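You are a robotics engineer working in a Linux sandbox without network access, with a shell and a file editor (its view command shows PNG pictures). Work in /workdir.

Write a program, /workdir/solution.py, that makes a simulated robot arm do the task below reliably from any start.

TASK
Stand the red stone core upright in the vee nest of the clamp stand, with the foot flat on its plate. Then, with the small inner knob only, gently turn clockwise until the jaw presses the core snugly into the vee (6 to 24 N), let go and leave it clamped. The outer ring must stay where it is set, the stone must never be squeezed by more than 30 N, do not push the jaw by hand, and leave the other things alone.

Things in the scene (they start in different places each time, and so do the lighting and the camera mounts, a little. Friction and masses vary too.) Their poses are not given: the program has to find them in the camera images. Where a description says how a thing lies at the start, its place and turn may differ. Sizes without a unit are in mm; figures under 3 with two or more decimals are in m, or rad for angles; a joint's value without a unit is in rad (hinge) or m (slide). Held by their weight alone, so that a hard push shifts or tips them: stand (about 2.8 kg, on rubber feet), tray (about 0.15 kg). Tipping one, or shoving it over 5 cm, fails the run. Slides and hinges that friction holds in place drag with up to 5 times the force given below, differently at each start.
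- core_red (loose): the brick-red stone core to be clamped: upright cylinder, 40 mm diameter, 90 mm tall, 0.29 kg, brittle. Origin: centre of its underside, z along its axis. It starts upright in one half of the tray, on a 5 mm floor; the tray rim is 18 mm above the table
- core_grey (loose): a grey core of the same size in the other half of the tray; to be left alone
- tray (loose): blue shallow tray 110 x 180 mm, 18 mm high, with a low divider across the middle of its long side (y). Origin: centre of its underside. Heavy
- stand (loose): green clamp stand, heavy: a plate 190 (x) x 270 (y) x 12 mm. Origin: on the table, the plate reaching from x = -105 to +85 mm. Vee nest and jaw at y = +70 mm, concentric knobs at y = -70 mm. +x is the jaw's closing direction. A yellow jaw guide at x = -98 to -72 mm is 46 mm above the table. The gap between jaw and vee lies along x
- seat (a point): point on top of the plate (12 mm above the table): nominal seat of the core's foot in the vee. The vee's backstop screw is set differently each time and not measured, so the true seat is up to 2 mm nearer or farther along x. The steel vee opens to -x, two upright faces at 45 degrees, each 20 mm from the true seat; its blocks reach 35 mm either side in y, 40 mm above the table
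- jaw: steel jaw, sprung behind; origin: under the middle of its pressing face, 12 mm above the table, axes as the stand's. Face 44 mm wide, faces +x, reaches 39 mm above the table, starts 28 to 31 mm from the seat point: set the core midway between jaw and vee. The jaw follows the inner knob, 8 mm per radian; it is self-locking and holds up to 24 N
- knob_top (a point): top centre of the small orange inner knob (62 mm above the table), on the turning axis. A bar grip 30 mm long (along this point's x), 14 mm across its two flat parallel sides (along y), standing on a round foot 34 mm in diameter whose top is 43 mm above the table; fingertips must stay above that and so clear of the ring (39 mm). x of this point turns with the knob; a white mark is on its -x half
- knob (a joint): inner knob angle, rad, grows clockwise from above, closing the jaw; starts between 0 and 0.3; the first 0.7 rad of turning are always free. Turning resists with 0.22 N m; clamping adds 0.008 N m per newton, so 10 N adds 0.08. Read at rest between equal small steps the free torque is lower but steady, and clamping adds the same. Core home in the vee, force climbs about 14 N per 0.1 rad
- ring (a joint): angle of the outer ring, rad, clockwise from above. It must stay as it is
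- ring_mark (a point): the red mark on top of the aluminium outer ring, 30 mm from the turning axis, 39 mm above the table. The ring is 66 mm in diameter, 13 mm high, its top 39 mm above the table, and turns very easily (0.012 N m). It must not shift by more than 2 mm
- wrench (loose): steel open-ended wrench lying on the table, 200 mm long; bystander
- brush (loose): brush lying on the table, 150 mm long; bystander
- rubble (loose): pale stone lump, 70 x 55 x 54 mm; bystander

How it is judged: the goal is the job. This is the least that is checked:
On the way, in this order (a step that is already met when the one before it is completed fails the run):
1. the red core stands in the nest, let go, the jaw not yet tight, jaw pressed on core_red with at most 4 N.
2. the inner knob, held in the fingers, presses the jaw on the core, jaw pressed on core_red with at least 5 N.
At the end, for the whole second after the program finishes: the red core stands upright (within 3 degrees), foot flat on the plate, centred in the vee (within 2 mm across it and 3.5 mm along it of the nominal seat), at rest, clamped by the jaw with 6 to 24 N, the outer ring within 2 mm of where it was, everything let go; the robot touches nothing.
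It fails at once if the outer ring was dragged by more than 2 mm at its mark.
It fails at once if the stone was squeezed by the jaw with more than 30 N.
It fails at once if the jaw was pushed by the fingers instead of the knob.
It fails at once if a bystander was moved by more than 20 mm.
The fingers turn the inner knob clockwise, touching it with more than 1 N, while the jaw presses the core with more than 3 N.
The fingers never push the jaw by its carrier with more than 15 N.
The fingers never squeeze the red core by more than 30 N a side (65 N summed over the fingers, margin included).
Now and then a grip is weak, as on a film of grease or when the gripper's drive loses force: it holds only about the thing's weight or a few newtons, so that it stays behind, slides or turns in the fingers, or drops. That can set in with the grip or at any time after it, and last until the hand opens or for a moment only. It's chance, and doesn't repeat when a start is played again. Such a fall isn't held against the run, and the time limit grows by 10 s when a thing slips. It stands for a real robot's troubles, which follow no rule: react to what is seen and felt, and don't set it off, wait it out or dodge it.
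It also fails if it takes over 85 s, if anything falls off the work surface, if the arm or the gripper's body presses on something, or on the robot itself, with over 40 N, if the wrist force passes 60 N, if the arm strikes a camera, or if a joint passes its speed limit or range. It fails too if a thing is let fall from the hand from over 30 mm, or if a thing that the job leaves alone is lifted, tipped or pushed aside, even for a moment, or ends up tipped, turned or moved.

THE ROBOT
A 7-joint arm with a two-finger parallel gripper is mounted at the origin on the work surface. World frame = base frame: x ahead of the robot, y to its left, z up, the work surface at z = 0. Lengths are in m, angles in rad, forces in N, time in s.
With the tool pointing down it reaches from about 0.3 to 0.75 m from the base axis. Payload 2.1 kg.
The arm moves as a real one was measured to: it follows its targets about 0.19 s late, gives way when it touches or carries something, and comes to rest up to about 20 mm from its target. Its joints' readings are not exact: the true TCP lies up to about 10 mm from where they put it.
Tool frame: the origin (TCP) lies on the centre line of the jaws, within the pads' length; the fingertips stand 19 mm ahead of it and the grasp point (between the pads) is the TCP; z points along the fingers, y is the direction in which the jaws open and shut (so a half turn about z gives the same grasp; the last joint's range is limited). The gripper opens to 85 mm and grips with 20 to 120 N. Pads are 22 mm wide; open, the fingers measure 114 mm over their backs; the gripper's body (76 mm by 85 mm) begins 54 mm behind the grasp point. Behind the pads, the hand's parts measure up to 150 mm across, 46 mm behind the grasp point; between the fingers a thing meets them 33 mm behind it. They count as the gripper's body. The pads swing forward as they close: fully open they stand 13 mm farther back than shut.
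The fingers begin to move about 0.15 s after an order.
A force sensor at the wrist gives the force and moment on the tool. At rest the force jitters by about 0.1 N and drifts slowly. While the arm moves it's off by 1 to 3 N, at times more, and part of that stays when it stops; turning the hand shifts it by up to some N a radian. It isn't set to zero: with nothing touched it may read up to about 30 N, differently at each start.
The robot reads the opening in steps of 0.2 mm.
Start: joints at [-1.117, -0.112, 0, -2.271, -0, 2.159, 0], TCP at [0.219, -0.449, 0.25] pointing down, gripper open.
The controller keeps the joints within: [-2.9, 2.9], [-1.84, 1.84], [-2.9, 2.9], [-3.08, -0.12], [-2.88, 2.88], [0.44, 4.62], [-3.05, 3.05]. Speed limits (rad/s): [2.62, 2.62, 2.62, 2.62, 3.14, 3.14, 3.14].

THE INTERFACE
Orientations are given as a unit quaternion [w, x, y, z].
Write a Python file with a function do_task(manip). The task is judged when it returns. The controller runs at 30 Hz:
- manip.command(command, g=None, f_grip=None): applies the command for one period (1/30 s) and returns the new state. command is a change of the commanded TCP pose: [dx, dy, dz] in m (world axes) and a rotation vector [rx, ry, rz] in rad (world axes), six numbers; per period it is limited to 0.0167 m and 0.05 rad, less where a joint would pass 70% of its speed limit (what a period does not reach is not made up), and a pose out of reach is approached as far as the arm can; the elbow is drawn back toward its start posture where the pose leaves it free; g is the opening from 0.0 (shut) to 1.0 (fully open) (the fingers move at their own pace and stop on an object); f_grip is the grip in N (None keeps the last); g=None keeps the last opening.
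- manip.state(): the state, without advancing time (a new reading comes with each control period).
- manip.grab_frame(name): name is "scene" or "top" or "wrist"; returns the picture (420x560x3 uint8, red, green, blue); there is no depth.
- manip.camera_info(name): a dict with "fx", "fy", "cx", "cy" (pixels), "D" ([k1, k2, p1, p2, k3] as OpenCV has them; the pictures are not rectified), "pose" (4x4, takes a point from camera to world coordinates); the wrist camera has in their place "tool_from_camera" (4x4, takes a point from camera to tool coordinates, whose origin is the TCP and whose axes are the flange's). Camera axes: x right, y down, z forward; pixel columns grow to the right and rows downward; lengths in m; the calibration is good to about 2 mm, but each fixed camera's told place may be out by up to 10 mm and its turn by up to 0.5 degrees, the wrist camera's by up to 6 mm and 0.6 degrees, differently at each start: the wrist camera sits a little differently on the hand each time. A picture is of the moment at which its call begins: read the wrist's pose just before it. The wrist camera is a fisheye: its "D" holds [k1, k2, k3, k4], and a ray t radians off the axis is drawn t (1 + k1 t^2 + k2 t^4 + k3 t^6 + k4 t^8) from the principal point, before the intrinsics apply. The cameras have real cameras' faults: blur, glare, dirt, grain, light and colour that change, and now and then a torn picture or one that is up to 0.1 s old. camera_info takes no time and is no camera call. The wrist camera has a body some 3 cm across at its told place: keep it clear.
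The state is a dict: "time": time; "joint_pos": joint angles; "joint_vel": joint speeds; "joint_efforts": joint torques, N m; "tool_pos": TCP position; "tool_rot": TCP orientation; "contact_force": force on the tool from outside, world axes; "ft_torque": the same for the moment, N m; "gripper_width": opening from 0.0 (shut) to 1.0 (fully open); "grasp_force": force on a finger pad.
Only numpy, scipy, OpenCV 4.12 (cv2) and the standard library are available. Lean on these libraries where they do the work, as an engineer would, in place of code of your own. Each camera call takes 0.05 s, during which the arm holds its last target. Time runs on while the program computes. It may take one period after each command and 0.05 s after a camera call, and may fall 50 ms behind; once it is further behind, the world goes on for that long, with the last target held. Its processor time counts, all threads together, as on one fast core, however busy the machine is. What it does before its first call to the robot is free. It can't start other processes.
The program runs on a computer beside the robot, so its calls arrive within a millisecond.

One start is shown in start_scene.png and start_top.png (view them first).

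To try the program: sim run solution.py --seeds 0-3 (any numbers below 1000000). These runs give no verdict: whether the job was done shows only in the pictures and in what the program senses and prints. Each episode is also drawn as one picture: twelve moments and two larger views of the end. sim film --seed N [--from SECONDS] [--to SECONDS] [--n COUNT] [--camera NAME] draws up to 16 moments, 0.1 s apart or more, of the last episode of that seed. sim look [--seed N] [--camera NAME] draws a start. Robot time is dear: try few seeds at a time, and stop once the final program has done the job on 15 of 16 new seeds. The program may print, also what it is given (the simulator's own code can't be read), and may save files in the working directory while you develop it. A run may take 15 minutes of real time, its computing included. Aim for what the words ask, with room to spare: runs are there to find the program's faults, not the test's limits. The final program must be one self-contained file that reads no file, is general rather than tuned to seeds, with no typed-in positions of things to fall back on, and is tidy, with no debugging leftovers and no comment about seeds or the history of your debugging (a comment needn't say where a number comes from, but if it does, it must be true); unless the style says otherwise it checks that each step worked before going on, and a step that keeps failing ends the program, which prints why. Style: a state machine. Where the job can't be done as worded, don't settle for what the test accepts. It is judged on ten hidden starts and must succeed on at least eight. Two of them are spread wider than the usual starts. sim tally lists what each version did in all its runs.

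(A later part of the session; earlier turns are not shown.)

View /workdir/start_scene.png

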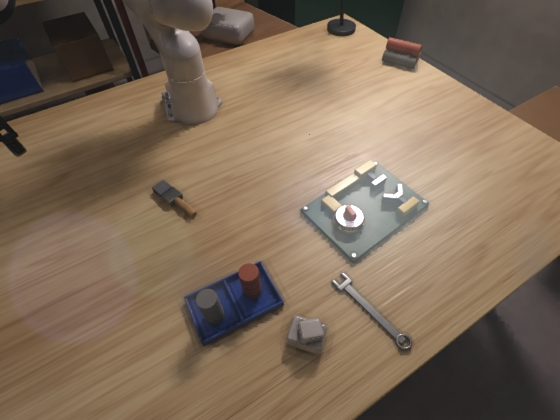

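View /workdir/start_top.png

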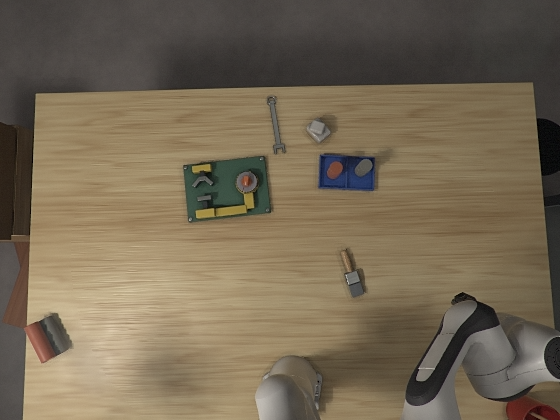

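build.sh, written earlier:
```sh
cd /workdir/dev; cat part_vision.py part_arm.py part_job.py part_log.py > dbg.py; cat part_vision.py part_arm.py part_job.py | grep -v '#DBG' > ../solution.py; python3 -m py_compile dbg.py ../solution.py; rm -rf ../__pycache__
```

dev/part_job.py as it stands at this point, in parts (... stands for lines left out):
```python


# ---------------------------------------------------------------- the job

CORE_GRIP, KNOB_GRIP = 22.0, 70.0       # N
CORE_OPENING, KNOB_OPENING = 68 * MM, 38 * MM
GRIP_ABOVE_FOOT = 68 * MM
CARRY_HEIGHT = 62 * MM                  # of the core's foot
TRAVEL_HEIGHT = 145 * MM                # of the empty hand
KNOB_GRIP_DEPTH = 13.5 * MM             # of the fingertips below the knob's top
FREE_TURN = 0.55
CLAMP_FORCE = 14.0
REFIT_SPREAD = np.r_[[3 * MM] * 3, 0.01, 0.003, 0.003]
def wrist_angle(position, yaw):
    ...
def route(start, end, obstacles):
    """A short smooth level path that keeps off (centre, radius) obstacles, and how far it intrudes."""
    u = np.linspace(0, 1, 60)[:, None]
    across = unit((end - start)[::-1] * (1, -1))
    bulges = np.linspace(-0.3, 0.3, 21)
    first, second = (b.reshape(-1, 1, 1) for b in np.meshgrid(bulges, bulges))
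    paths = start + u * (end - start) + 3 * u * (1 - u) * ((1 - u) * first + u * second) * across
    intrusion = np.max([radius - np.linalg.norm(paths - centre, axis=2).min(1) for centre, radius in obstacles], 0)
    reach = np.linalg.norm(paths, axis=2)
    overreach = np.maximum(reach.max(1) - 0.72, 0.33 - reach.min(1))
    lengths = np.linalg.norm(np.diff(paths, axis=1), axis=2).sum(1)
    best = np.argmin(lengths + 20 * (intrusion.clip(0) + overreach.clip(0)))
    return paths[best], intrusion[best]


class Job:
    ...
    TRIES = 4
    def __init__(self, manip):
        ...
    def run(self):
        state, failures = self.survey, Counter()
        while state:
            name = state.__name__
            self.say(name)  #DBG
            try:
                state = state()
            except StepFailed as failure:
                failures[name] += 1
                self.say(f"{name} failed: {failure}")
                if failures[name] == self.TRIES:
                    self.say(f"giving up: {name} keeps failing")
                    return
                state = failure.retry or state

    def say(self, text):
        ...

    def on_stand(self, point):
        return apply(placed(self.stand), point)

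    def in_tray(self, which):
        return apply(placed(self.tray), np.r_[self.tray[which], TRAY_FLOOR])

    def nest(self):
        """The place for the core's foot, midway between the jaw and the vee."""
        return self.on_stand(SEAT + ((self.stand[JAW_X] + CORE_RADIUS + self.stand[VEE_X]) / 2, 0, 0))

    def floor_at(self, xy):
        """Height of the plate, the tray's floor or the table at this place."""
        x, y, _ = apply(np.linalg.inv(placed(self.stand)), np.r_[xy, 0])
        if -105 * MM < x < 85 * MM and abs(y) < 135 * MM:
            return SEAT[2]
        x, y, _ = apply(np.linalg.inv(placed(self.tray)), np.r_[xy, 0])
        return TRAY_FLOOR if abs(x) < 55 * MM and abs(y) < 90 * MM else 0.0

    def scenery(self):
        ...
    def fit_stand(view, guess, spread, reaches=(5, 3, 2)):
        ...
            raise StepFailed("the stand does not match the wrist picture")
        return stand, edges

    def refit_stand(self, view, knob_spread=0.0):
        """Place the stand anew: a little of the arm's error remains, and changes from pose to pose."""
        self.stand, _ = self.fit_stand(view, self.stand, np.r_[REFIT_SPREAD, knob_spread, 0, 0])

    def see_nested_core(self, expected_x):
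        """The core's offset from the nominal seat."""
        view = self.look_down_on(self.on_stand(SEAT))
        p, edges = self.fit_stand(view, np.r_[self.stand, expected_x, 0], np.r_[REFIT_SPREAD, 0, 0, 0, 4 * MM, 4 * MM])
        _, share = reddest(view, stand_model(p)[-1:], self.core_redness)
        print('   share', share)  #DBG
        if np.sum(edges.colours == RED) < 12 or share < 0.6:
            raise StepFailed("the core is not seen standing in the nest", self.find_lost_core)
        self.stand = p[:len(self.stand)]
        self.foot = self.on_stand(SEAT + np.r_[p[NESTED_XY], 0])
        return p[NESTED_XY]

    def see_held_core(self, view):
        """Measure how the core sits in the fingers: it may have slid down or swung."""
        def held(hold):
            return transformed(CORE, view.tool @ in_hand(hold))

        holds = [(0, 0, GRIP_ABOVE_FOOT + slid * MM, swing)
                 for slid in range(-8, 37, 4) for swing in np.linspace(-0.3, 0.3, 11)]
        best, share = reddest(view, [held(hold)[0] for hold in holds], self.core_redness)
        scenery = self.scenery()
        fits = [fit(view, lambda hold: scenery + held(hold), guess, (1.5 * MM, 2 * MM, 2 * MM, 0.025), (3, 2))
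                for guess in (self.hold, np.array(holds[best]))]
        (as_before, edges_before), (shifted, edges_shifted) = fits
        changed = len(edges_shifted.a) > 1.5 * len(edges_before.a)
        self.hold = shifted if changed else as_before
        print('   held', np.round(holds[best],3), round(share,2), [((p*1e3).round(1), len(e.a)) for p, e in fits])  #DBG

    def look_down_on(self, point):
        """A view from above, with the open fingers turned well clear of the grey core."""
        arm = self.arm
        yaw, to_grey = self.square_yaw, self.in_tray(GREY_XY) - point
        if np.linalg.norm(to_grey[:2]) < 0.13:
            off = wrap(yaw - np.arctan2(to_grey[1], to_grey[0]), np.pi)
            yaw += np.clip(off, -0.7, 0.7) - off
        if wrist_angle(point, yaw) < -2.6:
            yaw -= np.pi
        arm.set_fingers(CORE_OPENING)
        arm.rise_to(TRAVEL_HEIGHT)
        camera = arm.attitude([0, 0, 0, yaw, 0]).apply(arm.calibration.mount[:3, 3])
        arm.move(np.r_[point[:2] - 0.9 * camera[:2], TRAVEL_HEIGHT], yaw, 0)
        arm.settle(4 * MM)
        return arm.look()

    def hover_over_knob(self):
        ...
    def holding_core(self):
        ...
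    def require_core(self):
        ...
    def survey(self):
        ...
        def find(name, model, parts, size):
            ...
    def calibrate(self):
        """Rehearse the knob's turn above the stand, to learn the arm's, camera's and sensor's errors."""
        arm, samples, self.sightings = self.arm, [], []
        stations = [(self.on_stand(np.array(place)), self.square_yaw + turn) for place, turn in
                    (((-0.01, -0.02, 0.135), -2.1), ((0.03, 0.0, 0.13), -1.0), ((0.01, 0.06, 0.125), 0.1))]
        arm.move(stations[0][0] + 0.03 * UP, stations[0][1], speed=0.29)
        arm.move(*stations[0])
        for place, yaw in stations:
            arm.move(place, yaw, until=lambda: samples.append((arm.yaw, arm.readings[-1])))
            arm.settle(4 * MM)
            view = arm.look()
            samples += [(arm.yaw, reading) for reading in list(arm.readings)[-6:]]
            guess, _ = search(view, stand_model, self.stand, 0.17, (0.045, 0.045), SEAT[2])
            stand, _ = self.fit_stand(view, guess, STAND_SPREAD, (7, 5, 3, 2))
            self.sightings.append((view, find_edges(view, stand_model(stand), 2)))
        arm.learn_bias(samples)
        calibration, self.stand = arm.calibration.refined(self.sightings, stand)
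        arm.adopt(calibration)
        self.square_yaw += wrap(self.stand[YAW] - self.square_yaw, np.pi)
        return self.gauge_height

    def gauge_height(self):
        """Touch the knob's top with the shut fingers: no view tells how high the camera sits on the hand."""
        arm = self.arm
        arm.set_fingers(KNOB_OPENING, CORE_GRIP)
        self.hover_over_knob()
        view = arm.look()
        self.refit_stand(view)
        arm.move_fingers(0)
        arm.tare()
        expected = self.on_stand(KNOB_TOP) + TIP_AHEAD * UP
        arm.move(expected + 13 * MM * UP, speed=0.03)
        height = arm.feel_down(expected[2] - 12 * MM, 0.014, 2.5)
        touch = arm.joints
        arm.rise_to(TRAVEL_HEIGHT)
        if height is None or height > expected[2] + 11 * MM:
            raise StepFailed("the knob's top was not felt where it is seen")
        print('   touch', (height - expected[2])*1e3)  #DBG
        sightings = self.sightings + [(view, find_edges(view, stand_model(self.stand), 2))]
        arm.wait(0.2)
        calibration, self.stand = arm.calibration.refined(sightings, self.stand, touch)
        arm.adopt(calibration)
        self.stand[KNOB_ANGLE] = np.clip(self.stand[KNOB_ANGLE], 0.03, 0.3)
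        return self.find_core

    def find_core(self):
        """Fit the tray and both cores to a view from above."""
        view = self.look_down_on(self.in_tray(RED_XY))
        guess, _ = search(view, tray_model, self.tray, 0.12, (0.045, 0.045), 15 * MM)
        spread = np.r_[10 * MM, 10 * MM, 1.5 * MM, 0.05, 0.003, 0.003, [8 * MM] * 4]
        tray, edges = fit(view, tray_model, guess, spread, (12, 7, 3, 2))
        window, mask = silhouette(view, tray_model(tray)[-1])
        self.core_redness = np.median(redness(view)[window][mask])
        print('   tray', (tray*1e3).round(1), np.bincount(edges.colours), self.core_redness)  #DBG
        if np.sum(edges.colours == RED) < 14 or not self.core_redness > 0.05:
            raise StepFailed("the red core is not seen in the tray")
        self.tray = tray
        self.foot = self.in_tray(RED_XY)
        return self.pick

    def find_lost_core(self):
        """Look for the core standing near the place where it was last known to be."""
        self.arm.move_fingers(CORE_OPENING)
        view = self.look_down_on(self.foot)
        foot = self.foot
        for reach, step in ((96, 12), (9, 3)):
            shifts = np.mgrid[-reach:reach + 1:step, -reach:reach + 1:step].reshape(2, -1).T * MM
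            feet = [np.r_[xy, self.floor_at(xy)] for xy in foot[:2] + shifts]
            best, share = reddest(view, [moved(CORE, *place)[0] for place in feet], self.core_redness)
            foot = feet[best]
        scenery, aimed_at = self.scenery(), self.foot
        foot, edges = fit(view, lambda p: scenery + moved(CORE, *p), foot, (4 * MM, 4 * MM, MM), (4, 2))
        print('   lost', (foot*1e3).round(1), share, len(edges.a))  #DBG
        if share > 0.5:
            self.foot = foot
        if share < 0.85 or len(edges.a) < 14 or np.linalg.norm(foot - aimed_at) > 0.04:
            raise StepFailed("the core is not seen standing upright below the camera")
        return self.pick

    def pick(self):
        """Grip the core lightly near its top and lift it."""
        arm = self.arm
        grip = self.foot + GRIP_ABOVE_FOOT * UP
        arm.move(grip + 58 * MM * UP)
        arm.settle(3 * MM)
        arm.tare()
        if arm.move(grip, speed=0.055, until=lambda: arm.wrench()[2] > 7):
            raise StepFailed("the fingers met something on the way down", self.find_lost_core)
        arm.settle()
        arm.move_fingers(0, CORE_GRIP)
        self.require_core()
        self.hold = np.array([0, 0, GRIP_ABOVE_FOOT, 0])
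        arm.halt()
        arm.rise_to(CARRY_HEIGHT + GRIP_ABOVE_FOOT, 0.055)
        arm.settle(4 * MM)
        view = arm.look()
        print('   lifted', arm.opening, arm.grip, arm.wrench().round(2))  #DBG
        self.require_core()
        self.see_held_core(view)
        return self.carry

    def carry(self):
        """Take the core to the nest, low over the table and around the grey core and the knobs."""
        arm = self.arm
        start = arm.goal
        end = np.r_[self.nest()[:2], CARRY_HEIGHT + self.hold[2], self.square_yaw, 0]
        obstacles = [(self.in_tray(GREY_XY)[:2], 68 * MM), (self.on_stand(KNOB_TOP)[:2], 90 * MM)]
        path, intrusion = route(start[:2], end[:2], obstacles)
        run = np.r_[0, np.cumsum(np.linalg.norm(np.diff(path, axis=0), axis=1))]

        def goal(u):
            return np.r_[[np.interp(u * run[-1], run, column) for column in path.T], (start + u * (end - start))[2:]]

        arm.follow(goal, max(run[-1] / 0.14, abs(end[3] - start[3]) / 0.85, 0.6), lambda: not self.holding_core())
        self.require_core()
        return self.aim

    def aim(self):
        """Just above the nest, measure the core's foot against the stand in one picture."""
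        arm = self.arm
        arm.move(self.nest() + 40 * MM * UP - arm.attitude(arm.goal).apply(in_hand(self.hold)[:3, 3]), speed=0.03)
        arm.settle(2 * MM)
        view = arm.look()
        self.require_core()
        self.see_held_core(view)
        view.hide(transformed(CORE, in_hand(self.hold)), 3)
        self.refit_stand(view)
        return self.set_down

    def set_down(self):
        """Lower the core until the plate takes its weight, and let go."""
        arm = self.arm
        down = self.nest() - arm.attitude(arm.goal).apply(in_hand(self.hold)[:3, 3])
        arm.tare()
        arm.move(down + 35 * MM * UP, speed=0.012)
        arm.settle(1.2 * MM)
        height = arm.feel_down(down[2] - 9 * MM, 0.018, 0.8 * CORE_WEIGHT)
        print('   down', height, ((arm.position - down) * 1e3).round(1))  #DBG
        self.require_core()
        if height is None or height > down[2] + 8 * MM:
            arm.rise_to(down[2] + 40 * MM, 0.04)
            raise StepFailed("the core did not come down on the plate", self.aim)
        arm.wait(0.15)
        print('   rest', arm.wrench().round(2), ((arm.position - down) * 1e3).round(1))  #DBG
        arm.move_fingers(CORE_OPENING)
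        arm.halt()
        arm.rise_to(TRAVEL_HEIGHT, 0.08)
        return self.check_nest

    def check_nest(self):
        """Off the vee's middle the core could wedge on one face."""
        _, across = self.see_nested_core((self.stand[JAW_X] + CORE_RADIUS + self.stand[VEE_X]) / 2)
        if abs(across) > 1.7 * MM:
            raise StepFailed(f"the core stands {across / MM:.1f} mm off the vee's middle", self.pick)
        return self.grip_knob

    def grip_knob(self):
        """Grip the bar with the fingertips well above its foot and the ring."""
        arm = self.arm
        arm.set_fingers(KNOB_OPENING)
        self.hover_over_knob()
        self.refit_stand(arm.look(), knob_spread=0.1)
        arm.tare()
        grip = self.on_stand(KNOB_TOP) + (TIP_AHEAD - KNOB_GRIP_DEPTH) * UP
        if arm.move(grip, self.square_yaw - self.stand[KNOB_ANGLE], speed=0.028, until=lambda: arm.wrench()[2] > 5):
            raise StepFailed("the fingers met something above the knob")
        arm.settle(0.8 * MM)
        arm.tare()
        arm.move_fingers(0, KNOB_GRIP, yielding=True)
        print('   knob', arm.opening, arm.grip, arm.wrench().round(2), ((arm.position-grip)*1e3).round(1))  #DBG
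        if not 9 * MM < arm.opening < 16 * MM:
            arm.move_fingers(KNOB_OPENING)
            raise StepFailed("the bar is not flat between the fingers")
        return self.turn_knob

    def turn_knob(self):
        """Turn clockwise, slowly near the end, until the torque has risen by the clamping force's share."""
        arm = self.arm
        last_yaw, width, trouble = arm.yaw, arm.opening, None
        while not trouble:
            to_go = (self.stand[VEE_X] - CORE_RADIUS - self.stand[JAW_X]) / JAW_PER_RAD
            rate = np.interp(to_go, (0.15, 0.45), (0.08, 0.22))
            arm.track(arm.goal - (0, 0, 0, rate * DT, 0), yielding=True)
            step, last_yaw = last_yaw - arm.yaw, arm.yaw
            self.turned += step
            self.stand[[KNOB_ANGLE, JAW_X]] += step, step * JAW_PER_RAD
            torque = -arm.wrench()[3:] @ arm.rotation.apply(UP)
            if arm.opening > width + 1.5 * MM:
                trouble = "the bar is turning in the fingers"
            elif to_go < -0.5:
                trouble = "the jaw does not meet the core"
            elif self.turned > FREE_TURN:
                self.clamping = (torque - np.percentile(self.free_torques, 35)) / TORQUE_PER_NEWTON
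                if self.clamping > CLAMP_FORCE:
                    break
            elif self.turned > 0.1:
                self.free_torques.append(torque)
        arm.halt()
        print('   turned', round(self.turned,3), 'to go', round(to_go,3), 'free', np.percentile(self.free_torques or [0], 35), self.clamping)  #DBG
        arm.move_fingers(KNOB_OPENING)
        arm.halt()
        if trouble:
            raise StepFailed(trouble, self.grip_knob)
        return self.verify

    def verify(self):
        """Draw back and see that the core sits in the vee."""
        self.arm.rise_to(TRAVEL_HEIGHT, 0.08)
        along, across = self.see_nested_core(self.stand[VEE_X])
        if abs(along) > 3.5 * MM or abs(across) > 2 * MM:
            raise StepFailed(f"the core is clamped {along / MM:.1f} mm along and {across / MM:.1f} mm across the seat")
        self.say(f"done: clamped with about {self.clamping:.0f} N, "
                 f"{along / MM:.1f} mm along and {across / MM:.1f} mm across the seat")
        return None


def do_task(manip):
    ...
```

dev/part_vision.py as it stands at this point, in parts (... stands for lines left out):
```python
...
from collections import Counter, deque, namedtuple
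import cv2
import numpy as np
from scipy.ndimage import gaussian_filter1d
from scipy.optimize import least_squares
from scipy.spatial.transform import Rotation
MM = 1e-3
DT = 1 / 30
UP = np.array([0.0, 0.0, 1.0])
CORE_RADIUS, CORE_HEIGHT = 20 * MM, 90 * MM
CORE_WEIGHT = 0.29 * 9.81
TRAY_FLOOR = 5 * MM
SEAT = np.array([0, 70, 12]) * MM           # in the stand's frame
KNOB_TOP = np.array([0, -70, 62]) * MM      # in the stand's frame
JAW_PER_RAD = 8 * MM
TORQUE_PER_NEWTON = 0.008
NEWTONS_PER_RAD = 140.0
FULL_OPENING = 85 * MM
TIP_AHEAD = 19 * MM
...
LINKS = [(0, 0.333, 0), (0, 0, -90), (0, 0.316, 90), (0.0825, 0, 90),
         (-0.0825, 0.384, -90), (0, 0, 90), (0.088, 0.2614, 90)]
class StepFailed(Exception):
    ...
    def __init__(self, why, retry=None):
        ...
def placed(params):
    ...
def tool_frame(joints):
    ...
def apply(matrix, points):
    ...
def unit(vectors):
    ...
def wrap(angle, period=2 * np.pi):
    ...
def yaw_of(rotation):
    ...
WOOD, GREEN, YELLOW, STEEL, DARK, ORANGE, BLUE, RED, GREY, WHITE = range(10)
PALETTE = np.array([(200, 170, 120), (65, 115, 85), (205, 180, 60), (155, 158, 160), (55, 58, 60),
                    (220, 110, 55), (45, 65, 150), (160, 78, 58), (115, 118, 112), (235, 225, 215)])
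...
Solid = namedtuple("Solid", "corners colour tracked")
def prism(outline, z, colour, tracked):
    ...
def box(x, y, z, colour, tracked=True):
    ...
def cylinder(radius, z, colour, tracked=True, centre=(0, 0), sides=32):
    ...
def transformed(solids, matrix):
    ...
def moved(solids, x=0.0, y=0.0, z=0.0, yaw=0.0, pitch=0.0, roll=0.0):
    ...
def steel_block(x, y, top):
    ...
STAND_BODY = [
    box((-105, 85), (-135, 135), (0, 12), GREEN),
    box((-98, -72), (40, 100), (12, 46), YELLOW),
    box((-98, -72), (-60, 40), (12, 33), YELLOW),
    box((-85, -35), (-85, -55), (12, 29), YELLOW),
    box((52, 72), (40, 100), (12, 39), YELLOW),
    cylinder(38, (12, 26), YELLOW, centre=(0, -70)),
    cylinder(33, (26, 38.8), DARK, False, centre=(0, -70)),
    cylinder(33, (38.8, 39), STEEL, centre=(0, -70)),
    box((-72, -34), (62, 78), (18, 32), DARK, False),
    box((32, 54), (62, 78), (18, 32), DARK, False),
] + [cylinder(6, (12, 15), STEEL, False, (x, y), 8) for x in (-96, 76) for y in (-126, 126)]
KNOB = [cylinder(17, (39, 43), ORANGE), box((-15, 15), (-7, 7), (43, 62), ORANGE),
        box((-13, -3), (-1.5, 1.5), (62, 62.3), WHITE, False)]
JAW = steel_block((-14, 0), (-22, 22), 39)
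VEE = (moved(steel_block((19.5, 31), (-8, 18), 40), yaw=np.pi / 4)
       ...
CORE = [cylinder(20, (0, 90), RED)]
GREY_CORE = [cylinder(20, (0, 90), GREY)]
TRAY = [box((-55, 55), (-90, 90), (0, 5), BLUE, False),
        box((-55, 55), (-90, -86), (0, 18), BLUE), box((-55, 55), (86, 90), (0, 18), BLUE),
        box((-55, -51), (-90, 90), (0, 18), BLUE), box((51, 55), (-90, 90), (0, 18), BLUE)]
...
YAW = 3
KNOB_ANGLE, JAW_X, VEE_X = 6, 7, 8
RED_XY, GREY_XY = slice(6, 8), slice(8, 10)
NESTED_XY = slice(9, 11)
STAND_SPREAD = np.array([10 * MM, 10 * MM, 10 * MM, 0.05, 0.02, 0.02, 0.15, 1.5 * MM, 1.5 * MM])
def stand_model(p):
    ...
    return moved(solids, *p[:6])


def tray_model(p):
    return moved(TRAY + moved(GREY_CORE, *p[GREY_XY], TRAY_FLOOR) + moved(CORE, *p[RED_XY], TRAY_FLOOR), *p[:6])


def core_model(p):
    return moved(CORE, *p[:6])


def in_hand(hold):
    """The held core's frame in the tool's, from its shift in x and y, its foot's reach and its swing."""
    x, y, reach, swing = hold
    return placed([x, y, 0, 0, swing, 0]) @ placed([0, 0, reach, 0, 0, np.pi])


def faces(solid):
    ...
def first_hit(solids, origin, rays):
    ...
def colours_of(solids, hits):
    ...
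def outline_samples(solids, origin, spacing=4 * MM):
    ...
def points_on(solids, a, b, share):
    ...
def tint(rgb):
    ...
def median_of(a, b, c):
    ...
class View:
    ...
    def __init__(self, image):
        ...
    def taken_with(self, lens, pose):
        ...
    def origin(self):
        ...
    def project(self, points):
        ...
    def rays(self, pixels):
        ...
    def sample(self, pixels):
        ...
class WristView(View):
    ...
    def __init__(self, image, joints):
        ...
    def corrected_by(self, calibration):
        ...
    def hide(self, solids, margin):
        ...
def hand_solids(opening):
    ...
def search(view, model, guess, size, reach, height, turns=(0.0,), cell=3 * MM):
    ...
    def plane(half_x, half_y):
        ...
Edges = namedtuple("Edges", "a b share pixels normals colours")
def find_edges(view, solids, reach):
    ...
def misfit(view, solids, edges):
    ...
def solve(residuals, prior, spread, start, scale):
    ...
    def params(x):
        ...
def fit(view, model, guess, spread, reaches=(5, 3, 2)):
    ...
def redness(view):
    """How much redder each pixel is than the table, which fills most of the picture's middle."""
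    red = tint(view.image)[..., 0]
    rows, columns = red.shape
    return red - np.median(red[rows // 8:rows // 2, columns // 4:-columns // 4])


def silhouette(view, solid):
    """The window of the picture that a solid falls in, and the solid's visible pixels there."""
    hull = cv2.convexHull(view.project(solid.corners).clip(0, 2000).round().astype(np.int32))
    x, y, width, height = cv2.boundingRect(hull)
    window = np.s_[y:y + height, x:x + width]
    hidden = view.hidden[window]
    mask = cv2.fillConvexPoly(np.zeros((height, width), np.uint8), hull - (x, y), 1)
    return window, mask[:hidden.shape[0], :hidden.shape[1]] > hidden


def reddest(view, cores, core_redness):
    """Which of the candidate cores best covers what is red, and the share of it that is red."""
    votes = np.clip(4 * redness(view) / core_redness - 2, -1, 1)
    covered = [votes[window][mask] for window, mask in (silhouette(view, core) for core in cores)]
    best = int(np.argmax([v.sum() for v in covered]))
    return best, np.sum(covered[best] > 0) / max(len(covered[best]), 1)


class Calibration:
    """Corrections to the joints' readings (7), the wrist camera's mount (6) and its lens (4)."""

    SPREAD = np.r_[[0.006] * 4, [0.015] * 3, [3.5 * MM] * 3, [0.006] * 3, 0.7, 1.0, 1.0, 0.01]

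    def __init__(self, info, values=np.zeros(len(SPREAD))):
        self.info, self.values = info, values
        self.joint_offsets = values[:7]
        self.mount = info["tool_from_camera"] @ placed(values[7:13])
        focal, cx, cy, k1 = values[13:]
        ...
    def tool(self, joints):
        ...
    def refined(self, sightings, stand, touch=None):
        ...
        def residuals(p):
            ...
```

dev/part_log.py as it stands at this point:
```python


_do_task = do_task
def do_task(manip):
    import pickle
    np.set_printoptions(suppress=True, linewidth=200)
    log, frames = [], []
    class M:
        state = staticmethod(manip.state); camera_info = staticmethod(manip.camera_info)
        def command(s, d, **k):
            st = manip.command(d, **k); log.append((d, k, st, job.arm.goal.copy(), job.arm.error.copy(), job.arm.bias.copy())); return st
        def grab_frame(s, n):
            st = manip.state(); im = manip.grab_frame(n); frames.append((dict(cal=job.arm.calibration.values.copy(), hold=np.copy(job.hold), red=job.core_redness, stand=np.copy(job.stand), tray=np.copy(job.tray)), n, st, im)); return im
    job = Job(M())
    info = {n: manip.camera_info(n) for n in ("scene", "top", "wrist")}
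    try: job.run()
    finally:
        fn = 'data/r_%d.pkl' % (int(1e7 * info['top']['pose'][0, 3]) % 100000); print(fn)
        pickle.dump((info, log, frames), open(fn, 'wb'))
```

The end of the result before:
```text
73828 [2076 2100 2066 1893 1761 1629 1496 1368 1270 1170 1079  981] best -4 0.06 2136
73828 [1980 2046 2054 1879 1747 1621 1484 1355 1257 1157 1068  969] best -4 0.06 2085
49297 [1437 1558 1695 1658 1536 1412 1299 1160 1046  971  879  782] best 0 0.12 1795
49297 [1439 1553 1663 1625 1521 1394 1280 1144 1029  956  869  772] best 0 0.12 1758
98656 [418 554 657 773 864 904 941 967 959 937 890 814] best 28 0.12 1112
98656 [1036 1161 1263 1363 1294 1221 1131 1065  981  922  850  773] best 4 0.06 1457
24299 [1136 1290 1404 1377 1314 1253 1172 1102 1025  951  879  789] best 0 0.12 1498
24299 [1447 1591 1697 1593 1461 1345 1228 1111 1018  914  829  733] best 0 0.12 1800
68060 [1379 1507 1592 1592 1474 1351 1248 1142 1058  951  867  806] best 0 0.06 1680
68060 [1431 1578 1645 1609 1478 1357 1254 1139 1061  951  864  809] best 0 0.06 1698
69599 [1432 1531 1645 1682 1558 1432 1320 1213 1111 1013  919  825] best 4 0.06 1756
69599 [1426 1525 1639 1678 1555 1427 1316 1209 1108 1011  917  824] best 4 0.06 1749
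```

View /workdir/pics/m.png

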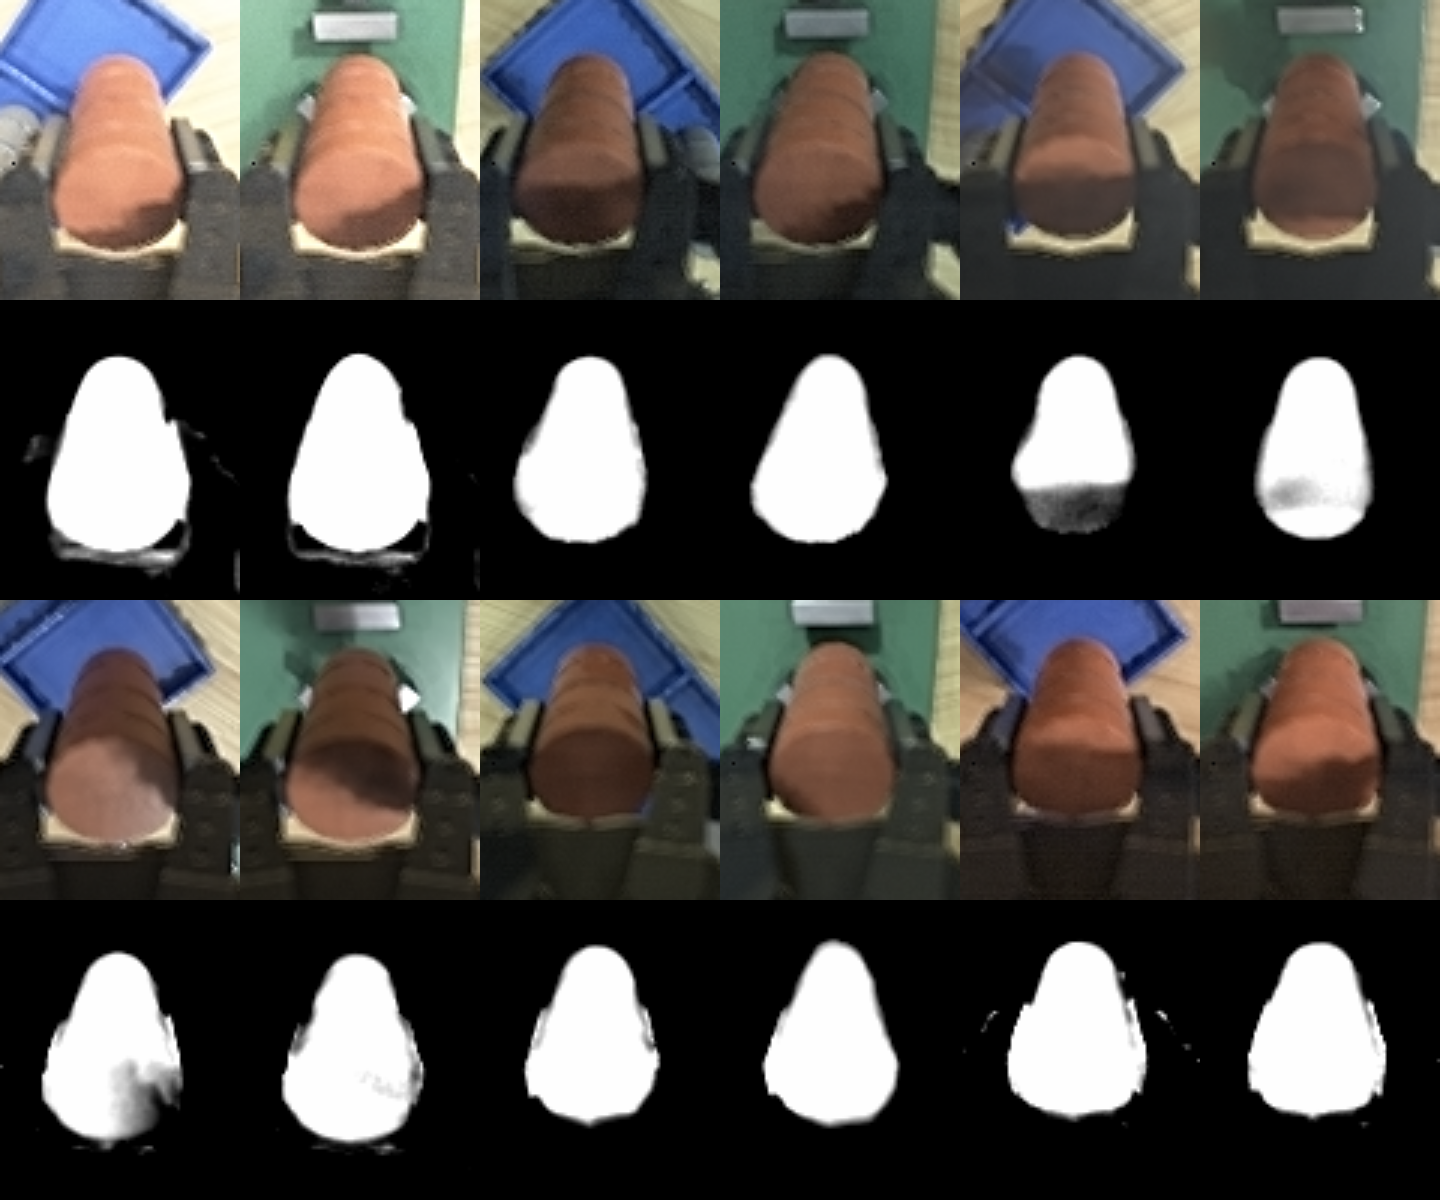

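```bash
cd /workdir/dev; cat > ed.py <<'E'
def edit(fn,pairs):
    s=open(fn).read()
    for a,b in pairs:
        if isinstance(a,tuple): i=s.index(a[0]);j=s.index(a[1],i);s=s[:i]+b+s[j:]
        else: assert s.count(a)>=1,a; s=s.replace(a,b)
    open(fn,'w').write(s)
E
python3 - <<'E'
from ed import edit
edit('part_job.py',[(("        holds = [(0, 0, GRIP","    def look_down_on"),'''        # The foot's edge moves alike for a slide and a swing; the size of the red patch tells which.
        holds = self.hold + np.outer(np.arange(-4, 37, 4), (0, 0, MM, 0))
        best, _ = reddest(view, [held(hold)[0] for hold in holds], self.core_redness)
        if holds[best, 2] > self.hold[2] + 6 * MM:
            guess, spread = holds[best], (0.3 * MM, 2 * MM, 15 * MM, 0.003)
        else:
            guess, spread = self.hold, (1.5 * MM, 2 * MM, MM, 0.025)
        scenery = self.scenery()
        self.hold, edges = fit(view, lambda hold: scenery + held(hold), guess, spread, (6, 3, 2))
        print('   held', holds[best,2].round(3), (self.hold*1e3).round(1), len(edges.a))  #DBG

'''),("self.hold, edges = fit(view, lambda hold","self.hold, _ = fit(view, lambda hold"),("(self.hold*1e3).round(1), len(edges.a))","(self.hold*1e3).round(1), len(_.a))"),
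("22.0, 70.0","20.0, 60.0"),("        arm.settle(1.2 * MM)\n","        arm.settle(1.2 * MM)\n        self.require_core()\n")])
edit('part_vision.py',[(('def silhouette','def reddest'),'''def covered_by(view, solid, values):
    """Of values given per pixel, those inside the solid's silhouette."""
    pixels = view.project(solid.corners).clip(0, np.subtract(values.shape[::-1], 1))
    hull = cv2.convexHull(pixels.round().astype(np.int32))
    x, y, width, height = cv2.boundingRect(hull)
    mask = cv2.fillConvexPoly(np.zeros((height, width), np.uint8), hull - (x, y), 1)
    return values[y:y + height, x:x + width][mask > 0]


'''),("[votes[window][mask] for window, mask in (silhouette(view, core) for core in cores)]","[covered_by(view, core, votes) for core in cores]"),("np.sum(covered[best] > 0) / max(len(covered[best]), 1)","np.mean(covered[best] > 0)")])
edit('part_job.py',[("""        window, mask = silhouette(view, tray_model(tray)[-1])
        self.core_redness = np.median(redness(view)[window][mask])""","        self.core_redness = np.median(covered_by(view, tray_model(tray)[-1], redness(view)))")])
E
sh build.sh; cat > go.sh <<'E'
cd /workdir; sim run ${2:-dev/dbg.py} --seeds $1 > dev/out; cat dev/out >> dev/all; grep -vE '^ +(stand|top|cal) |s  [a-z_]+$|printed|drawn' dev/out | sed 's/(forces smoothed.*limit)//; s/\(\.[0-9][0-9][0-9][0-9]\)[0-9]*/\1/g'
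E
sh go.sh 6-13
```

```text
seed 6: ran (48.79 s, 1.34 s of it while the program computed)
  peaks : {'wrist_N': 5.56, 'joint_speed': 0.6}
       touch 2.0284
       tray [  549.4   285.     -1.5 -3171.5     0.9    -0.     -6.     50.7    14.9   -37.2] [ 0  0  0  0  0  0 75 23 61] 0.1905
       lifted 0.0392 21.6719 [-0.07  0.21 -2.68  0.01  0.01 -0.  ]
       held 0.068 [ 0.6  1.  67.8 12. ] 23
       held 0.068 [ 0.6 -0.3 67.8 11. ] 22
       down 0.0780 [ 0.2 -0.  -2.2]
       rest [-1.12  0.25  3.67  0.02  0.31 -0.02] [ 0.4 -0.1 -2.2]
       share 0.6899
       knob 0.0122 60.1636 [-3.55  1.29  2.82  0.36  0.99  0.12] [0.7 0.1 0.1]
       turned 1.22 to go 0.058 free 0.2283 14.2684
       share 0.6633
     47.4 s  done: clamped with about 14 N, -0.2 mm along and 0.3 mm across the seat
    data/r_23578.pkl
seed 7: ran (51.93 s, 1.38 s of it while the program computed)
  peaks : {'wrist_N': 9.73, 'joint_speed': 0.58}
       touch 1.2382
       tray [453.8 -72.4  -0.8  18.6  -0.1  -0.2   1.3  44.4   0.8 -43.3] [  0   0   0   0   0   0 100  32  55] 0.2505
       lifted 0.0392 20.7169 [ 0.03  0.01 -2.26 -0.01  0.01 -0.  ]
       held 0.068 [ 0.5  0.7 68.  11. ] 23
       held 0.076 [ 0.4  0.6 70.4 10.7] 23
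       down 0.0787 [ 0.5  0.4 -4.1]
       rest [-0.45  0.03  1.77 -0.09  0.1  -0.  ] [ 0.6  0.5 -4.1]
       share 0.7737
       knob 0.0122 60.5172 [-3.39 -2.12  3.94 -0.58  0.95  0.11] [ 0.8 -0.1  0.4]
       turned 1.164 to go 0.017 free 0.2295 14.0446
       share 0.7868
     50.5 s  done: clamped with about 14 N, -0.4 mm along and 0.2 mm across the seat
    data/r_7203.pkl
seed 8: ran (49.73 s, 1.45 s of it while the program computed)
  peaks : {'wrist_N': 8.32, 'joint_speed': 0.53}
       touch 2.7139
       tray [584.7 231.5  -1.  301.7  -1.   -0.6  -3.7  37.6 -12.7 -40.9] [ 0  0  0  0  0  0 80 32 39] 0.2711
       lifted 0.0392 22.2306 [ 0.14  0.16 -2.41  0.01 -0.01 -0.  ]
       held 0.072 [-0.   1.1 67.8  1.4] 24
       held 0.072 [-0.3  0.7 67.9 -2.5] 25
       down 0.0793 [ 0.4 -0.2 -1.9]
       rest [-0.93  0.06  3.37  0.04  0.28 -0.01] [ 0.4 -0.3 -1.9]
       share 0.8472
       knob 0.0122 61.0689 [-3.82  2.06  3.81  0.56  1.07  0.16] [1.1 0.7 0.6]
       turned 1.176 to go 0.004 free 0.2321 14.2367
       share 0.8275
     48.3 s  done: clamped with about 14 N, -0.8 mm along and 0.4 mm across the seat
    data/r_88711.pkl
seed 9: ran (29.02 s, 1.33 s of it while the program computed)
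  peaks : {'wrist_N': 5.27, 'joint_speed': 0.56}
       touch 0.6365
       tray [  501.7   -67.6    -1.3 -3031.1     0.2     0.6     3.3    41.9     2.    -45.7] [  0   0   0   0   0   0 107  32  35] 0.2289
       lifted 0.0 0.0 [-0.27 -0.14 -0.23  0.   -0.   -0.  ]
     21.5 s  pick failed: the core is not in the fingers
       lost [ 505.6 -110.5    4.8] 0.8362 32
     23.8 s  find_lost_core failed: the core is not seen standing upright below the camera
       lost [ 505.4 -110.5    4.9] 0.8193 32
     25.1 s  find_lost_core failed: the core is not seen standing upright below the camera
       lost [ 505.6 -110.5    4.9] 0.8121 32
     26.4 s  find_lost_core failed: the core is not seen standing upright below the camera
       lost [ 505.6 -110.5    4.8] 0.8068 32
     27.7 s  find_lost_core failed: the core is not seen standing upright below the camera
     27.7 s  giving up: find_lost_core keeps failing
    data/r_99049.pkl
seed 10: ran (48.38 s, 1.33 s of it while the program computed)
  peaks : {'wrist_N': 5.38, 'joint_speed': 0.64}
       touch 3.3701
       tray [  482.7   104.6    -1.2 -3089.      1.      0.2     5.4    46.5   -10.5   -54.1] [ 0  0  0  0  0  0 83 32 51] 0.2969
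       lifted 0.0392 21.7417 [-0.02 -0.   -3.34 -0.   -0.01  0.  ]
       held 0.068 [ 0.1  1.2 68.   3.5] 26
       held 0.072 [-0.1  0.6 67.9  1.6] 23
       down 0.0791 [ 0.3 -0.3 -0.9]
       rest [-0.86  0.27  3.95  0.11  0.26  0.01] [ 0.2 -0.4 -0.9]
       share 0.8544
       knob 0.0122 61.3883 [-3.31  2.16  3.54  0.61  0.9   0.11] [ 0.9 -0.4  0.3]
       turned 1.111 to go 0.033 free 0.2285 14.1450
       share 0.8389
     47.0 s  done: clamped with about 14 N, -0.8 mm along and 0.2 mm across the seat
    data/r_41166.pkl
seed 11: ran (49.61 s, 1.32 s of it while the program computed)
  peaks : {'wrist_N': 6.53, 'joint_speed': 0.61}
       touch 3.3898
       tray [ 670.7   95.7   -1.8 2498.6    0.    -0.5   14.9   43.3    2.7  -52.7] [ 0  0  0  0  0  0 73 30 52] 0.2612
       lifted 0.0392 22.0086 [-0.27  0.23 -2.38  0.01 -0.01 -0.  ]
       held 0.068 [ 0.3  0.6 67.9  7.7] 26
       held 0.068 [ 0.1  0.7 67.9  4.9] 24
       down 0.0782 [ 0.1 -0.4 -1.5]
       rest [-0.49  0.04  3.14 -0.06  0.19  0.  ] [ 0.2 -0.6 -1.5]
       share 0.8468
       knob 0.0123 58.7738 [-3.74  3.27  3.84  0.9   1.04  0.15] [0.4 0.1 0.2]
       turned 1.227 to go 0.041 free 0.2291 14.6772
       share 0.8211
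     48.2 s  done: clamped with about 15 N, -1.3 mm along and 0.4 mm across the seat
    data/r_17869.pkl
seed 12: ran (51.72 s, 1.33 s of it while the program computed)
  peaks : {'wrist_N': 5.88, 'joint_speed': 0.58}
       touch 1.1762
       tray [ 455.7 -123.4   -2.3 -317.5    0.5    1.5   15.6   41.    -5.2  -49.5] [  0   0   0   0   0   0 112  73  70] 0.2690
       lifted 0.0392 23.0201 [-0.16 -0.26 -3.13 -0.    0.01 -0.  ]
       held 0.068 [ 0.   1.  67.9  2.8] 24
       held 0.068 [-0.   1.  67.8  2.4] 22
       down 0.0777 [ 0.1  0.1 -3.2]
       rest [-0.51 -0.33  2.77 -0.1   0.18 -0.01] [ 0.2  0.2 -3.1]
       share 0.8155
       knob 0.0122 62.0283 [-3.76 -0.56  3.49 -0.2   1.05  0.11] [0.8 0.2 0.6]
       turned 1.425 to go 0.036 free 0.2271 14.0150
       share 0.7944
     50.3 s  done: clamped with about 14 N, 0.3 mm along and 0.4 mm across the seat
    data/r_44870.pkl
seed 13: ran (54.71 s, 1.36 s of it while the program computed)
  peaks : {'wrist_N': 5.56, 'joint_speed': 0.58}
       touch -0.0485
       tray [ 548.9 -254.5   -3.8 -121.3   -0.2    0.6   14.    45.4   -4.2  -38.8] [ 0  0  0  0  0  0 95 29 65] 0.2289
       lifted 0.0392 22.4155 [-0.05  0.17 -3.36 -0.    0.    0.  ]
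       held 0.068 [ 1.1  0.1 67.8 21.6] 18
       held 0.068 [ 0.9  1.  67.7 16.6] 21
       down 0.0768 [ 0.2  0.2 -3.5]
       rest [-0.74 -0.37  2.98 -0.11  0.19 -0.01] [ 0.2  0.3 -3.5]
       share 0.7574
       knob 0.0122 62.0320 [-3.56  0.72  2.47  0.09  1.04 -0.2 ] [ 0.2  0.9 -0.3]
       turned 1.47 to go -0.034 free 0.2254 14.5181
       share 0.7565
     53.3 s  done: clamped with about 15 N, -0.6 mm along and -0.0 mm across the seat
    data/r_12358.pkl
8 run
```

```bash
cd /workdir/dev; python3 - <<'E'
from ed import edit
edit('part_vision.py',[(('def reddest','class Calibration'),'''def reddest(view, cores, core_redness):
    """Which of the candidate cores best covers what is red."""
    votes = np.clip(4 * redness(view) / core_redness - 2, -1, 1)
    return int(np.argmax([covered_by(view, core, votes).sum() for core in cores]))


def looks_red(view, foot, core_redness):
    """Whether the middle of a core standing here is red.  At its rim the colours run together."""
    middle, = moved([cylinder(15, (45, 90), RED)], *foot)
    return np.mean(covered_by(view, middle, redness(view)) > 0.3 * core_redness) > 0.7


'''),(('def core_model','def in_hand'),'')])
edit('part_job.py',[(('    def see_nested_core','    def see_held_core'),'''    def see_nested_core(self, expected_x):
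        """The core's offset from the nominal seat, seen from straight above."""
        view = self.look_down_on(self.on_stand(SEAT))
        spread = np.r_[REFIT_SPREAD, 0, 0, 0, 4 * MM, 4 * MM]
        p, edges = self.fit_stand(view, np.r_[self.stand, expected_x, 0], spread)
        self.stand = p[:len(self.stand)]
        self.foot = self.on_stand(SEAT + np.r_[p[NESTED_XY], 0])
        print('   nested', (p[7:]*1e3).round(1), np.sum(edges.colours == RED))  #DBG
        if np.sum(edges.colours == RED) < 12 or not looks_red(view, self.foot, self.core_redness):
            return None
        return p[NESTED_XY]

'''),('seen from straight above."""','seen from straight above, or None if it is not there."""'),
("best, _ = reddest","best = reddest"),("10 * MM, 1.5 * MM, 0.05, 0.003, 0.003,","10 * MM, 0, 0.05, 0, 0,"),
(('    def nest(self)','    def floor_at'),'''    def midway(self):
        """The core's offset from the nominal seat when it stands midway between the jaw and the vee."""
        return (self.stand[JAW_X] + CORE_RADIUS + self.stand[VEE_X]) / 2

    def nest(self):
        return self.on_stand(SEAT + (self.midway(), 0, 0))

    def hand_at_nest(self, pitch):
        """Where the hand is when the held core's foot is in the nest."""
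        return self.nest() - self.arm.attitude([0, 0, 0, self.square_yaw, pitch]).apply(in_hand(self.hold)[:3, 3])

'''),
(('    def find_lost_core','    def pick('),'''    def find_lost_core(self):
        """Look for the core standing near the place where it was last known to be."""
        self.arm.move_fingers(CORE_OPENING)
        scenery = self.scenery()
        for _ in range(3):
            foot = aimed_at = self.foot
            view = self.look_down_on(aimed_at)
            for reach, step in ((96, 12), (9, 3)):
                shifts = np.mgrid[-reach:reach + 1:step, -reach:reach + 1:step].reshape(2, -1).T * MM
                feet = [np.r_[xy, self.floor_at(xy)] for xy in foot[:2] + shifts]
                foot = feet[reddest(view, [moved(CORE, *place)[0] for place in feet], self.core_redness)]
            self.foot, edges = fit(view, lambda p: scenery + moved(CORE, *p), foot, (4 * MM, 4 * MM, MM), (5, 3, 2))
            print('   lost', (self.foot*1e3).round(1), len(edges.a))  #DBG
            if np.linalg.norm((self.foot - aimed_at)[:2]) < 25 * MM:
                break
        if len(edges.a) < 16 or not looks_red(view, self.foot, self.core_redness):
            raise StepFailed("the core is not seen standing upright; it may have fallen over")
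        return self.check_nest if np.linalg.norm(self.foot - self.nest()) < 7 * MM else self.pick

'''),
(('        arm.move(self.nest() + 40','        view = arm.look()'),'''        arm.move(self.hand_at_nest(arm.goal[4]) + 42 * MM * UP, speed=0.03)
        arm.settle(2 * MM)
'''),
(('        down = self.nest() - arm','        arm.settle(1.2'),'''        swing = self.hold[3]
        pitch = swing if abs(swing) > 0.05 else 0.0
        down = self.hand_at_nest(pitch)
        arm.tare()
        arm.move(down + 36 * MM * UP, pitch=pitch, speed=0.012)
'''),("down[2] - 9 * MM","down[2] - 11 * MM"),("height > down[2] + 8 * MM","height > down[2] + 10 * MM"),
(('        _, across = self.see','        return self.grip_knob'),'''        offset = self.see_nested_core(self.midway())
        if offset is None:
            raise StepFailed("the core is not seen standing in the nest", self.find_lost_core)
        if abs(offset[1]) > 2 * MM:
            raise StepFailed(f"the core stands {offset[1] / MM:.1f} mm off the vee's middle", self.pick)
'''),
(('        along, across = self.see','        return None\n\n\ndef do'),'''        offset = self.see_nested_core(self.stand[VEE_X])
        if offset is None:
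            raise StepFailed("the core is not seen standing in the vee")
        along, across = (offset - (self.stand[VEE_X], 0)) / MM
        where = f"seen {along:.1f} mm along and {across:.1f} mm across from the vee's seat"
        if abs(along) > 3 or abs(across) > 2:
            raise StepFailed(f"the core is not home: {where}")
        self.say(f"done: the core is clamped with about {self.clamping:.0f} N, {where}")
'''),
("knob_spread=0.1)","knob_spread=0.1 if self.turned < FREE_TURN else 0.0)"),
(('        last_yaw, width, trouble','        print(\'   turned'),'''        last_yaw, width, trouble = arm.yaw, arm.opening, None
        while not trouble:
            to_go = (self.stand[VEE_X] - CORE_RADIUS - self.stand[JAW_X]) / JAW_PER_RAD
            rate = np.interp(to_go, (0.2, 0.5), (0.08, 0.22))
            arm.track(arm.goal - (0, 0, 0, rate * DT, 0), yielding=True)
            width = min(width, arm.opening)
            step, last_yaw = last_yaw - arm.yaw, arm.yaw
            self.turned += step
            self.stand[[KNOB_ANGLE, JAW_X]] += step, step * JAW_PER_RAD
            torque = -arm.wrench()[3:] @ arm.rotation.apply(UP)
            if arm.opening > width + 1.2 * MM:
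                trouble = "the bar is turning in the fingers"
            elif to_go < -0.5:
                trouble = "the jaw does not meet the core"
            elif self.turned > FREE_TURN:
                self.clamping = (torque - np.percentile(self.free_torques, 35)) / TORQUE_PER_NEWTON
                if self.clamping > CLAMP_FORCE:
                    break
            elif self.turned > 0.1:
                self.free_torques.append(torque)
        arm.halt()
'''),
("path, intrusion = route","path = route"),("    return paths[best], intrusion[best]","    return paths[best]"),(", and how far it intrudes",""),
("arm.settle(4 * MM)\n        view = arm.look()\n        print('   lifted'","arm.settle(4 * MM)\n        self.require_core()\n        view = arm.look()\n        print('   lifted'"),
])
E
sh build.sh; cat > inject.py <<'E'
import sys
state,t0,dur,w=sys.argv[1],*map(float,sys.argv[2:5])
s=open('/workdir/dev/dbg.py').read()
s=s.replace("            st = manip.command(d, **k); log","""            t = manip.state()['time']
            if 'at' in INJ and 'on' not in INJ and t > INJ['at'] + %f: INJ['on'] = t; k = dict(g=%f / 85); print('   INJECT', t, job.arm.position)
            elif 'on' in INJ and 'off' not in INJ and (k or t > INJ['on'] + %f): INJ['off'] = t; k = k or dict(g=0)
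            st = manip.command(d, **k); log"""%(t0,w,dur))
s=s.replace("self.say(name)  #DBG","name == %r and INJ.setdefault('at', self.manip.state()['time'])"%state)+"\nINJ = {}\n"
if state=='high': s=s.replace("grip = self.foot + GRIP_ABOVE_FOOT * UP","grip = self.foot + (GRIP_ABOVE_FOOT + .02) * UP")
open('/workdir/dev/inj.py','w').write(s)
E
for c in "14 carry 1.0 0.4 44" "15 carry 1.7 0.4 44" "16 aim 0.3 0.4 44" "17 high 0 0 0" "9 turn_knob 6.0 1 18"; do set -- $c; python3 inject.py $2 $3 $4 $5; echo "== $c"; sh go.sh $1 dev/inj.py; done
```

```text
== 14 carry 1.0 0.4 44
seed 14: ran (61.68 s, 1.32 s of it while the program computed)
  peaks : {'wrist_N': 7.02, 'joint_speed': 0.63}
       touch 5.0770
       tray [ 692.    82.2    0.  2462.8    0.     0.    -7.9   43.   -13.   -47.7] [ 0  0  0  0  0  0 84 30 43] 0.2826
       lifted 0.0392 21.7472 [ 0.13 -0.04 -2.6   0.   -0.01 -0.  ]
       held 0.072 [ 0.3 -0.  68.   5.4] 23
       INJECT 22.1167 [ 0.6008 -0.0447    0.1303]
     22.4 s  carry failed: the core is not in the fingers
       lost [566.8 -85.3  -0.2] 32
       lifted 0.0392 22.6865 [-0.05  0.09 -2.51 -0.01 -0.01 -0.01]
       held 0.072 [ 0.9 -0.1 67.9 17.1] 21
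       held 0.072 [ 0.9 -0.2 67.9 17. ] 18
       down 0.0796 [-1.7 -0.2 -0.6]
       rest [-0.46  0.64  3.58  0.26  0.18 -0.01] [-1.6 -0.3 -0.6]
       nested [-28.    2.8  -5.2  -0.8] 28
       knob 0.0122 61.9835 [-1.63  1.48  2.13  0.4   0.45  0.12] [-0.2  0.4 -0.2]
       turned 1.355 to go 0.001 free 0.2267 14.1381
       nested [-17.2   2.8   0.6   0.1] 30
     60.3 s  done: the core is clamped with about 14 N, seen -2.2 mm along and 0.1 mm across from the vee's seat
    data/r_75744.pkl
1 run
== 15 carry 1.7 0.4 44
seed 15: ran (46.68 s, 1.38 s of it while the program computed)
  peaks : {'wrist_N': 5.62, 'joint_speed': 0.62}
       touch 2.4988
       tray [ 509.    96.3    0.  2573.5    0.     0.     9.7   55.9   -5.1  -19.8] [ 0  0  0  0  0  0 73 29 10] 0.3045
       lifted 0.0392 22.5687 [ 0.2   0.23 -2.18  0.01  0.01 -0.  ]
       held 0.072 [ 0.4 -0.3 68.1  7.7] 23
       INJECT 22.725 [ 0.5486 -0.1709  0.1291]
     23.8 s  aim failed: the core is not in the fingers
       lost [ 556.6 -195.    11.9] 30
       nested [-28.1   2.1  -3.4   1.3] 29
       knob 0.0122 61.8678 [-3.12  2.3   3.64  0.6   0.88  0.13] [ 1.1 -0.4  0.3]
       turned 1.275 to go 0.01 free 0.2257 14.1157
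       nested [-17.9   2.1   0.5  -0.4] 28
     45.3 s  done: the core is clamped with about 14 N, seen -1.6 mm along and -0.4 mm across from the vee's seat
    data/r_66204.pkl
1 run
== 16 aim 0.3 0.4 44
seed 16: ran (65.05 s, 1.43 s of it while the program computed)
  peaks : {'wrist_N': 6.85, 'joint_speed': 0.51}
       touch 2.0200
       tray [659.9 -76.    0.  748.    0.    0.    4.9  36.8   1.3 -40.4] [ 0  0  0  0  0  0 89 73 46] 0.2713
       lifted 0.0392 23.4839 [-0.1  -0.15 -3.19 -0.01 -0.01  0.  ]
       held 0.072 [ 0.   1.1 67.9  1.7] 24
       INJECT 26.05 [0.4624 0.3316 0.1283]
     27.1 s  aim failed: the core is not in the fingers
       lost [459.2 331.1  12. ] 25
       nested [-29.2   1.8  -7.1  -2.1] 23
     31.1 s  check_nest failed: the core stands -2.1 mm off the vee's middle
       lifted 0.0392 22.7638 [ 0.03  0.1  -3.08  0.02 -0.01 -0.  ]
       held 0.072 [-0.4  0.8 67.9 -5.6] 22
       held 0.072 [-0.5  0.7 67.8 -7.1] 23
       down 0.0813 [0.7 0.5 0.2]
       rest [-0.28 -0.01  1.78 -0.08  0.13 -0.01] [0.8 0.5 0.3]
       nested [-29.2   1.8  -3.4   1.4] 25
       knob 0.0122 61.6284 [-4.   -1.8   4.6  -0.56  1.15 -0.13] [0.9 0.3 0.5]
       turned 1.392 to go -0.005 free 0.2283 14.0313
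       nested [-18.1   1.8   0.1   0.5] 25
     63.6 s  done: the core is clamped with about 14 N, seen -1.8 mm along and 0.5 mm across from the vee's seat
    data/r_49826.pkl
1 run
== 17 high 0 0 0
seed 17: ran (52.58 s, 1.36 s of it while the program computed)
  peaks : {'wrist_N': 5.9, 'joint_speed': 0.58}
       touch 0.0242
       tray [497.  207.3   0.  136.4   0.    0.    9.1  46.2  11.7 -35.1] [ 0  0  0  0  0  0 62 76 51] 0.3006
       lifted 0.0390 20.5505 [ 0.06 -0.22 -2.97 -0.02  0.01 -0.  ]
       held 0.088 [-0.1  0.3 89.3 -0.2] 43
       held 0.093 [-0.5 -0.1 89.4 -1.9] 40
       down 0.1000 [ 0.4 -0.1 -0.6]
       rest [-0.6   0.1   3.32  0.03  0.21 -0.  ] [ 0.5 -0.1 -0.7]
       nested [-28.5   2.4  -2.3  -1. ] 27
       knob 0.0122 62.4131 [-3.57  1.96  3.62  0.54  1.06  0.11] [1.1 0.1 0.3]
       turned 1.419 to go -0.05 free 0.2347 14.1627
       nested [-17.2   2.4   2.1  -0.2] 24
     51.2 s  done: the core is clamped with about 14 N, seen -0.3 mm along and -0.2 mm across from the vee's seat
    data/r_27181.pkl
1 run
== 9 turn_knob 6.0 1 18
seed 9: ran (57.48 s, 1.32 s of it while the program computed)
  peaks : {'wrist_N': 5.8, 'joint_speed': 0.56}
       touch 1.0006
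       tray [  502.    -66.5     0.  -3029.      0.      0.      3.4    42.5     2.    -44.2] [  0   0   0   0   0   0 103  32  33] 0.2288
       lifted 0.0392 23.2674 [-0.11 -0.08 -2.98 -0.01 -0.    0.  ]
       held 0.072 [ 0.1 -0.1 67.9  4. ] 20
       held 0.072 [-0.2  0.2 67.8 -2.2] 22
       down 0.0804 [0.6 0.4 0.8]
       rest [-0.62  0.    2.86 -0.12  0.18 -0.01] [0.7 0.5 0.8]
       nested [-30.3   1.3  -4.4   0.5] 21
       knob 0.0122 62.1382 [-4.21  0.01  3.63 -0.05  1.14  0.1 ] [1.  1.1 0.3]
       INJECT 44.1917 [0.6163 0.1566 0.0680 ]
       turned 1.232 to go 0.231 free 0.2315 1.5636
     44.9 s  turn_knob failed: the bar is turning in the fingers
       knob 0.0122 61.6984 [-1.43 -0.65  3.11 -0.16  0.39  0.23] [ 0.5 -0.  -0.1]
       turned 1.458 to go 0.004 free 0.2315 14.3349
       nested [-18.7   1.3  -0.3   0.2] 23
     56.1 s  done: the core is clamped with about 14 N, seen -1.6 mm along and 0.2 mm across from the vee's seat
    data/r_99049.pkl
1 run
```

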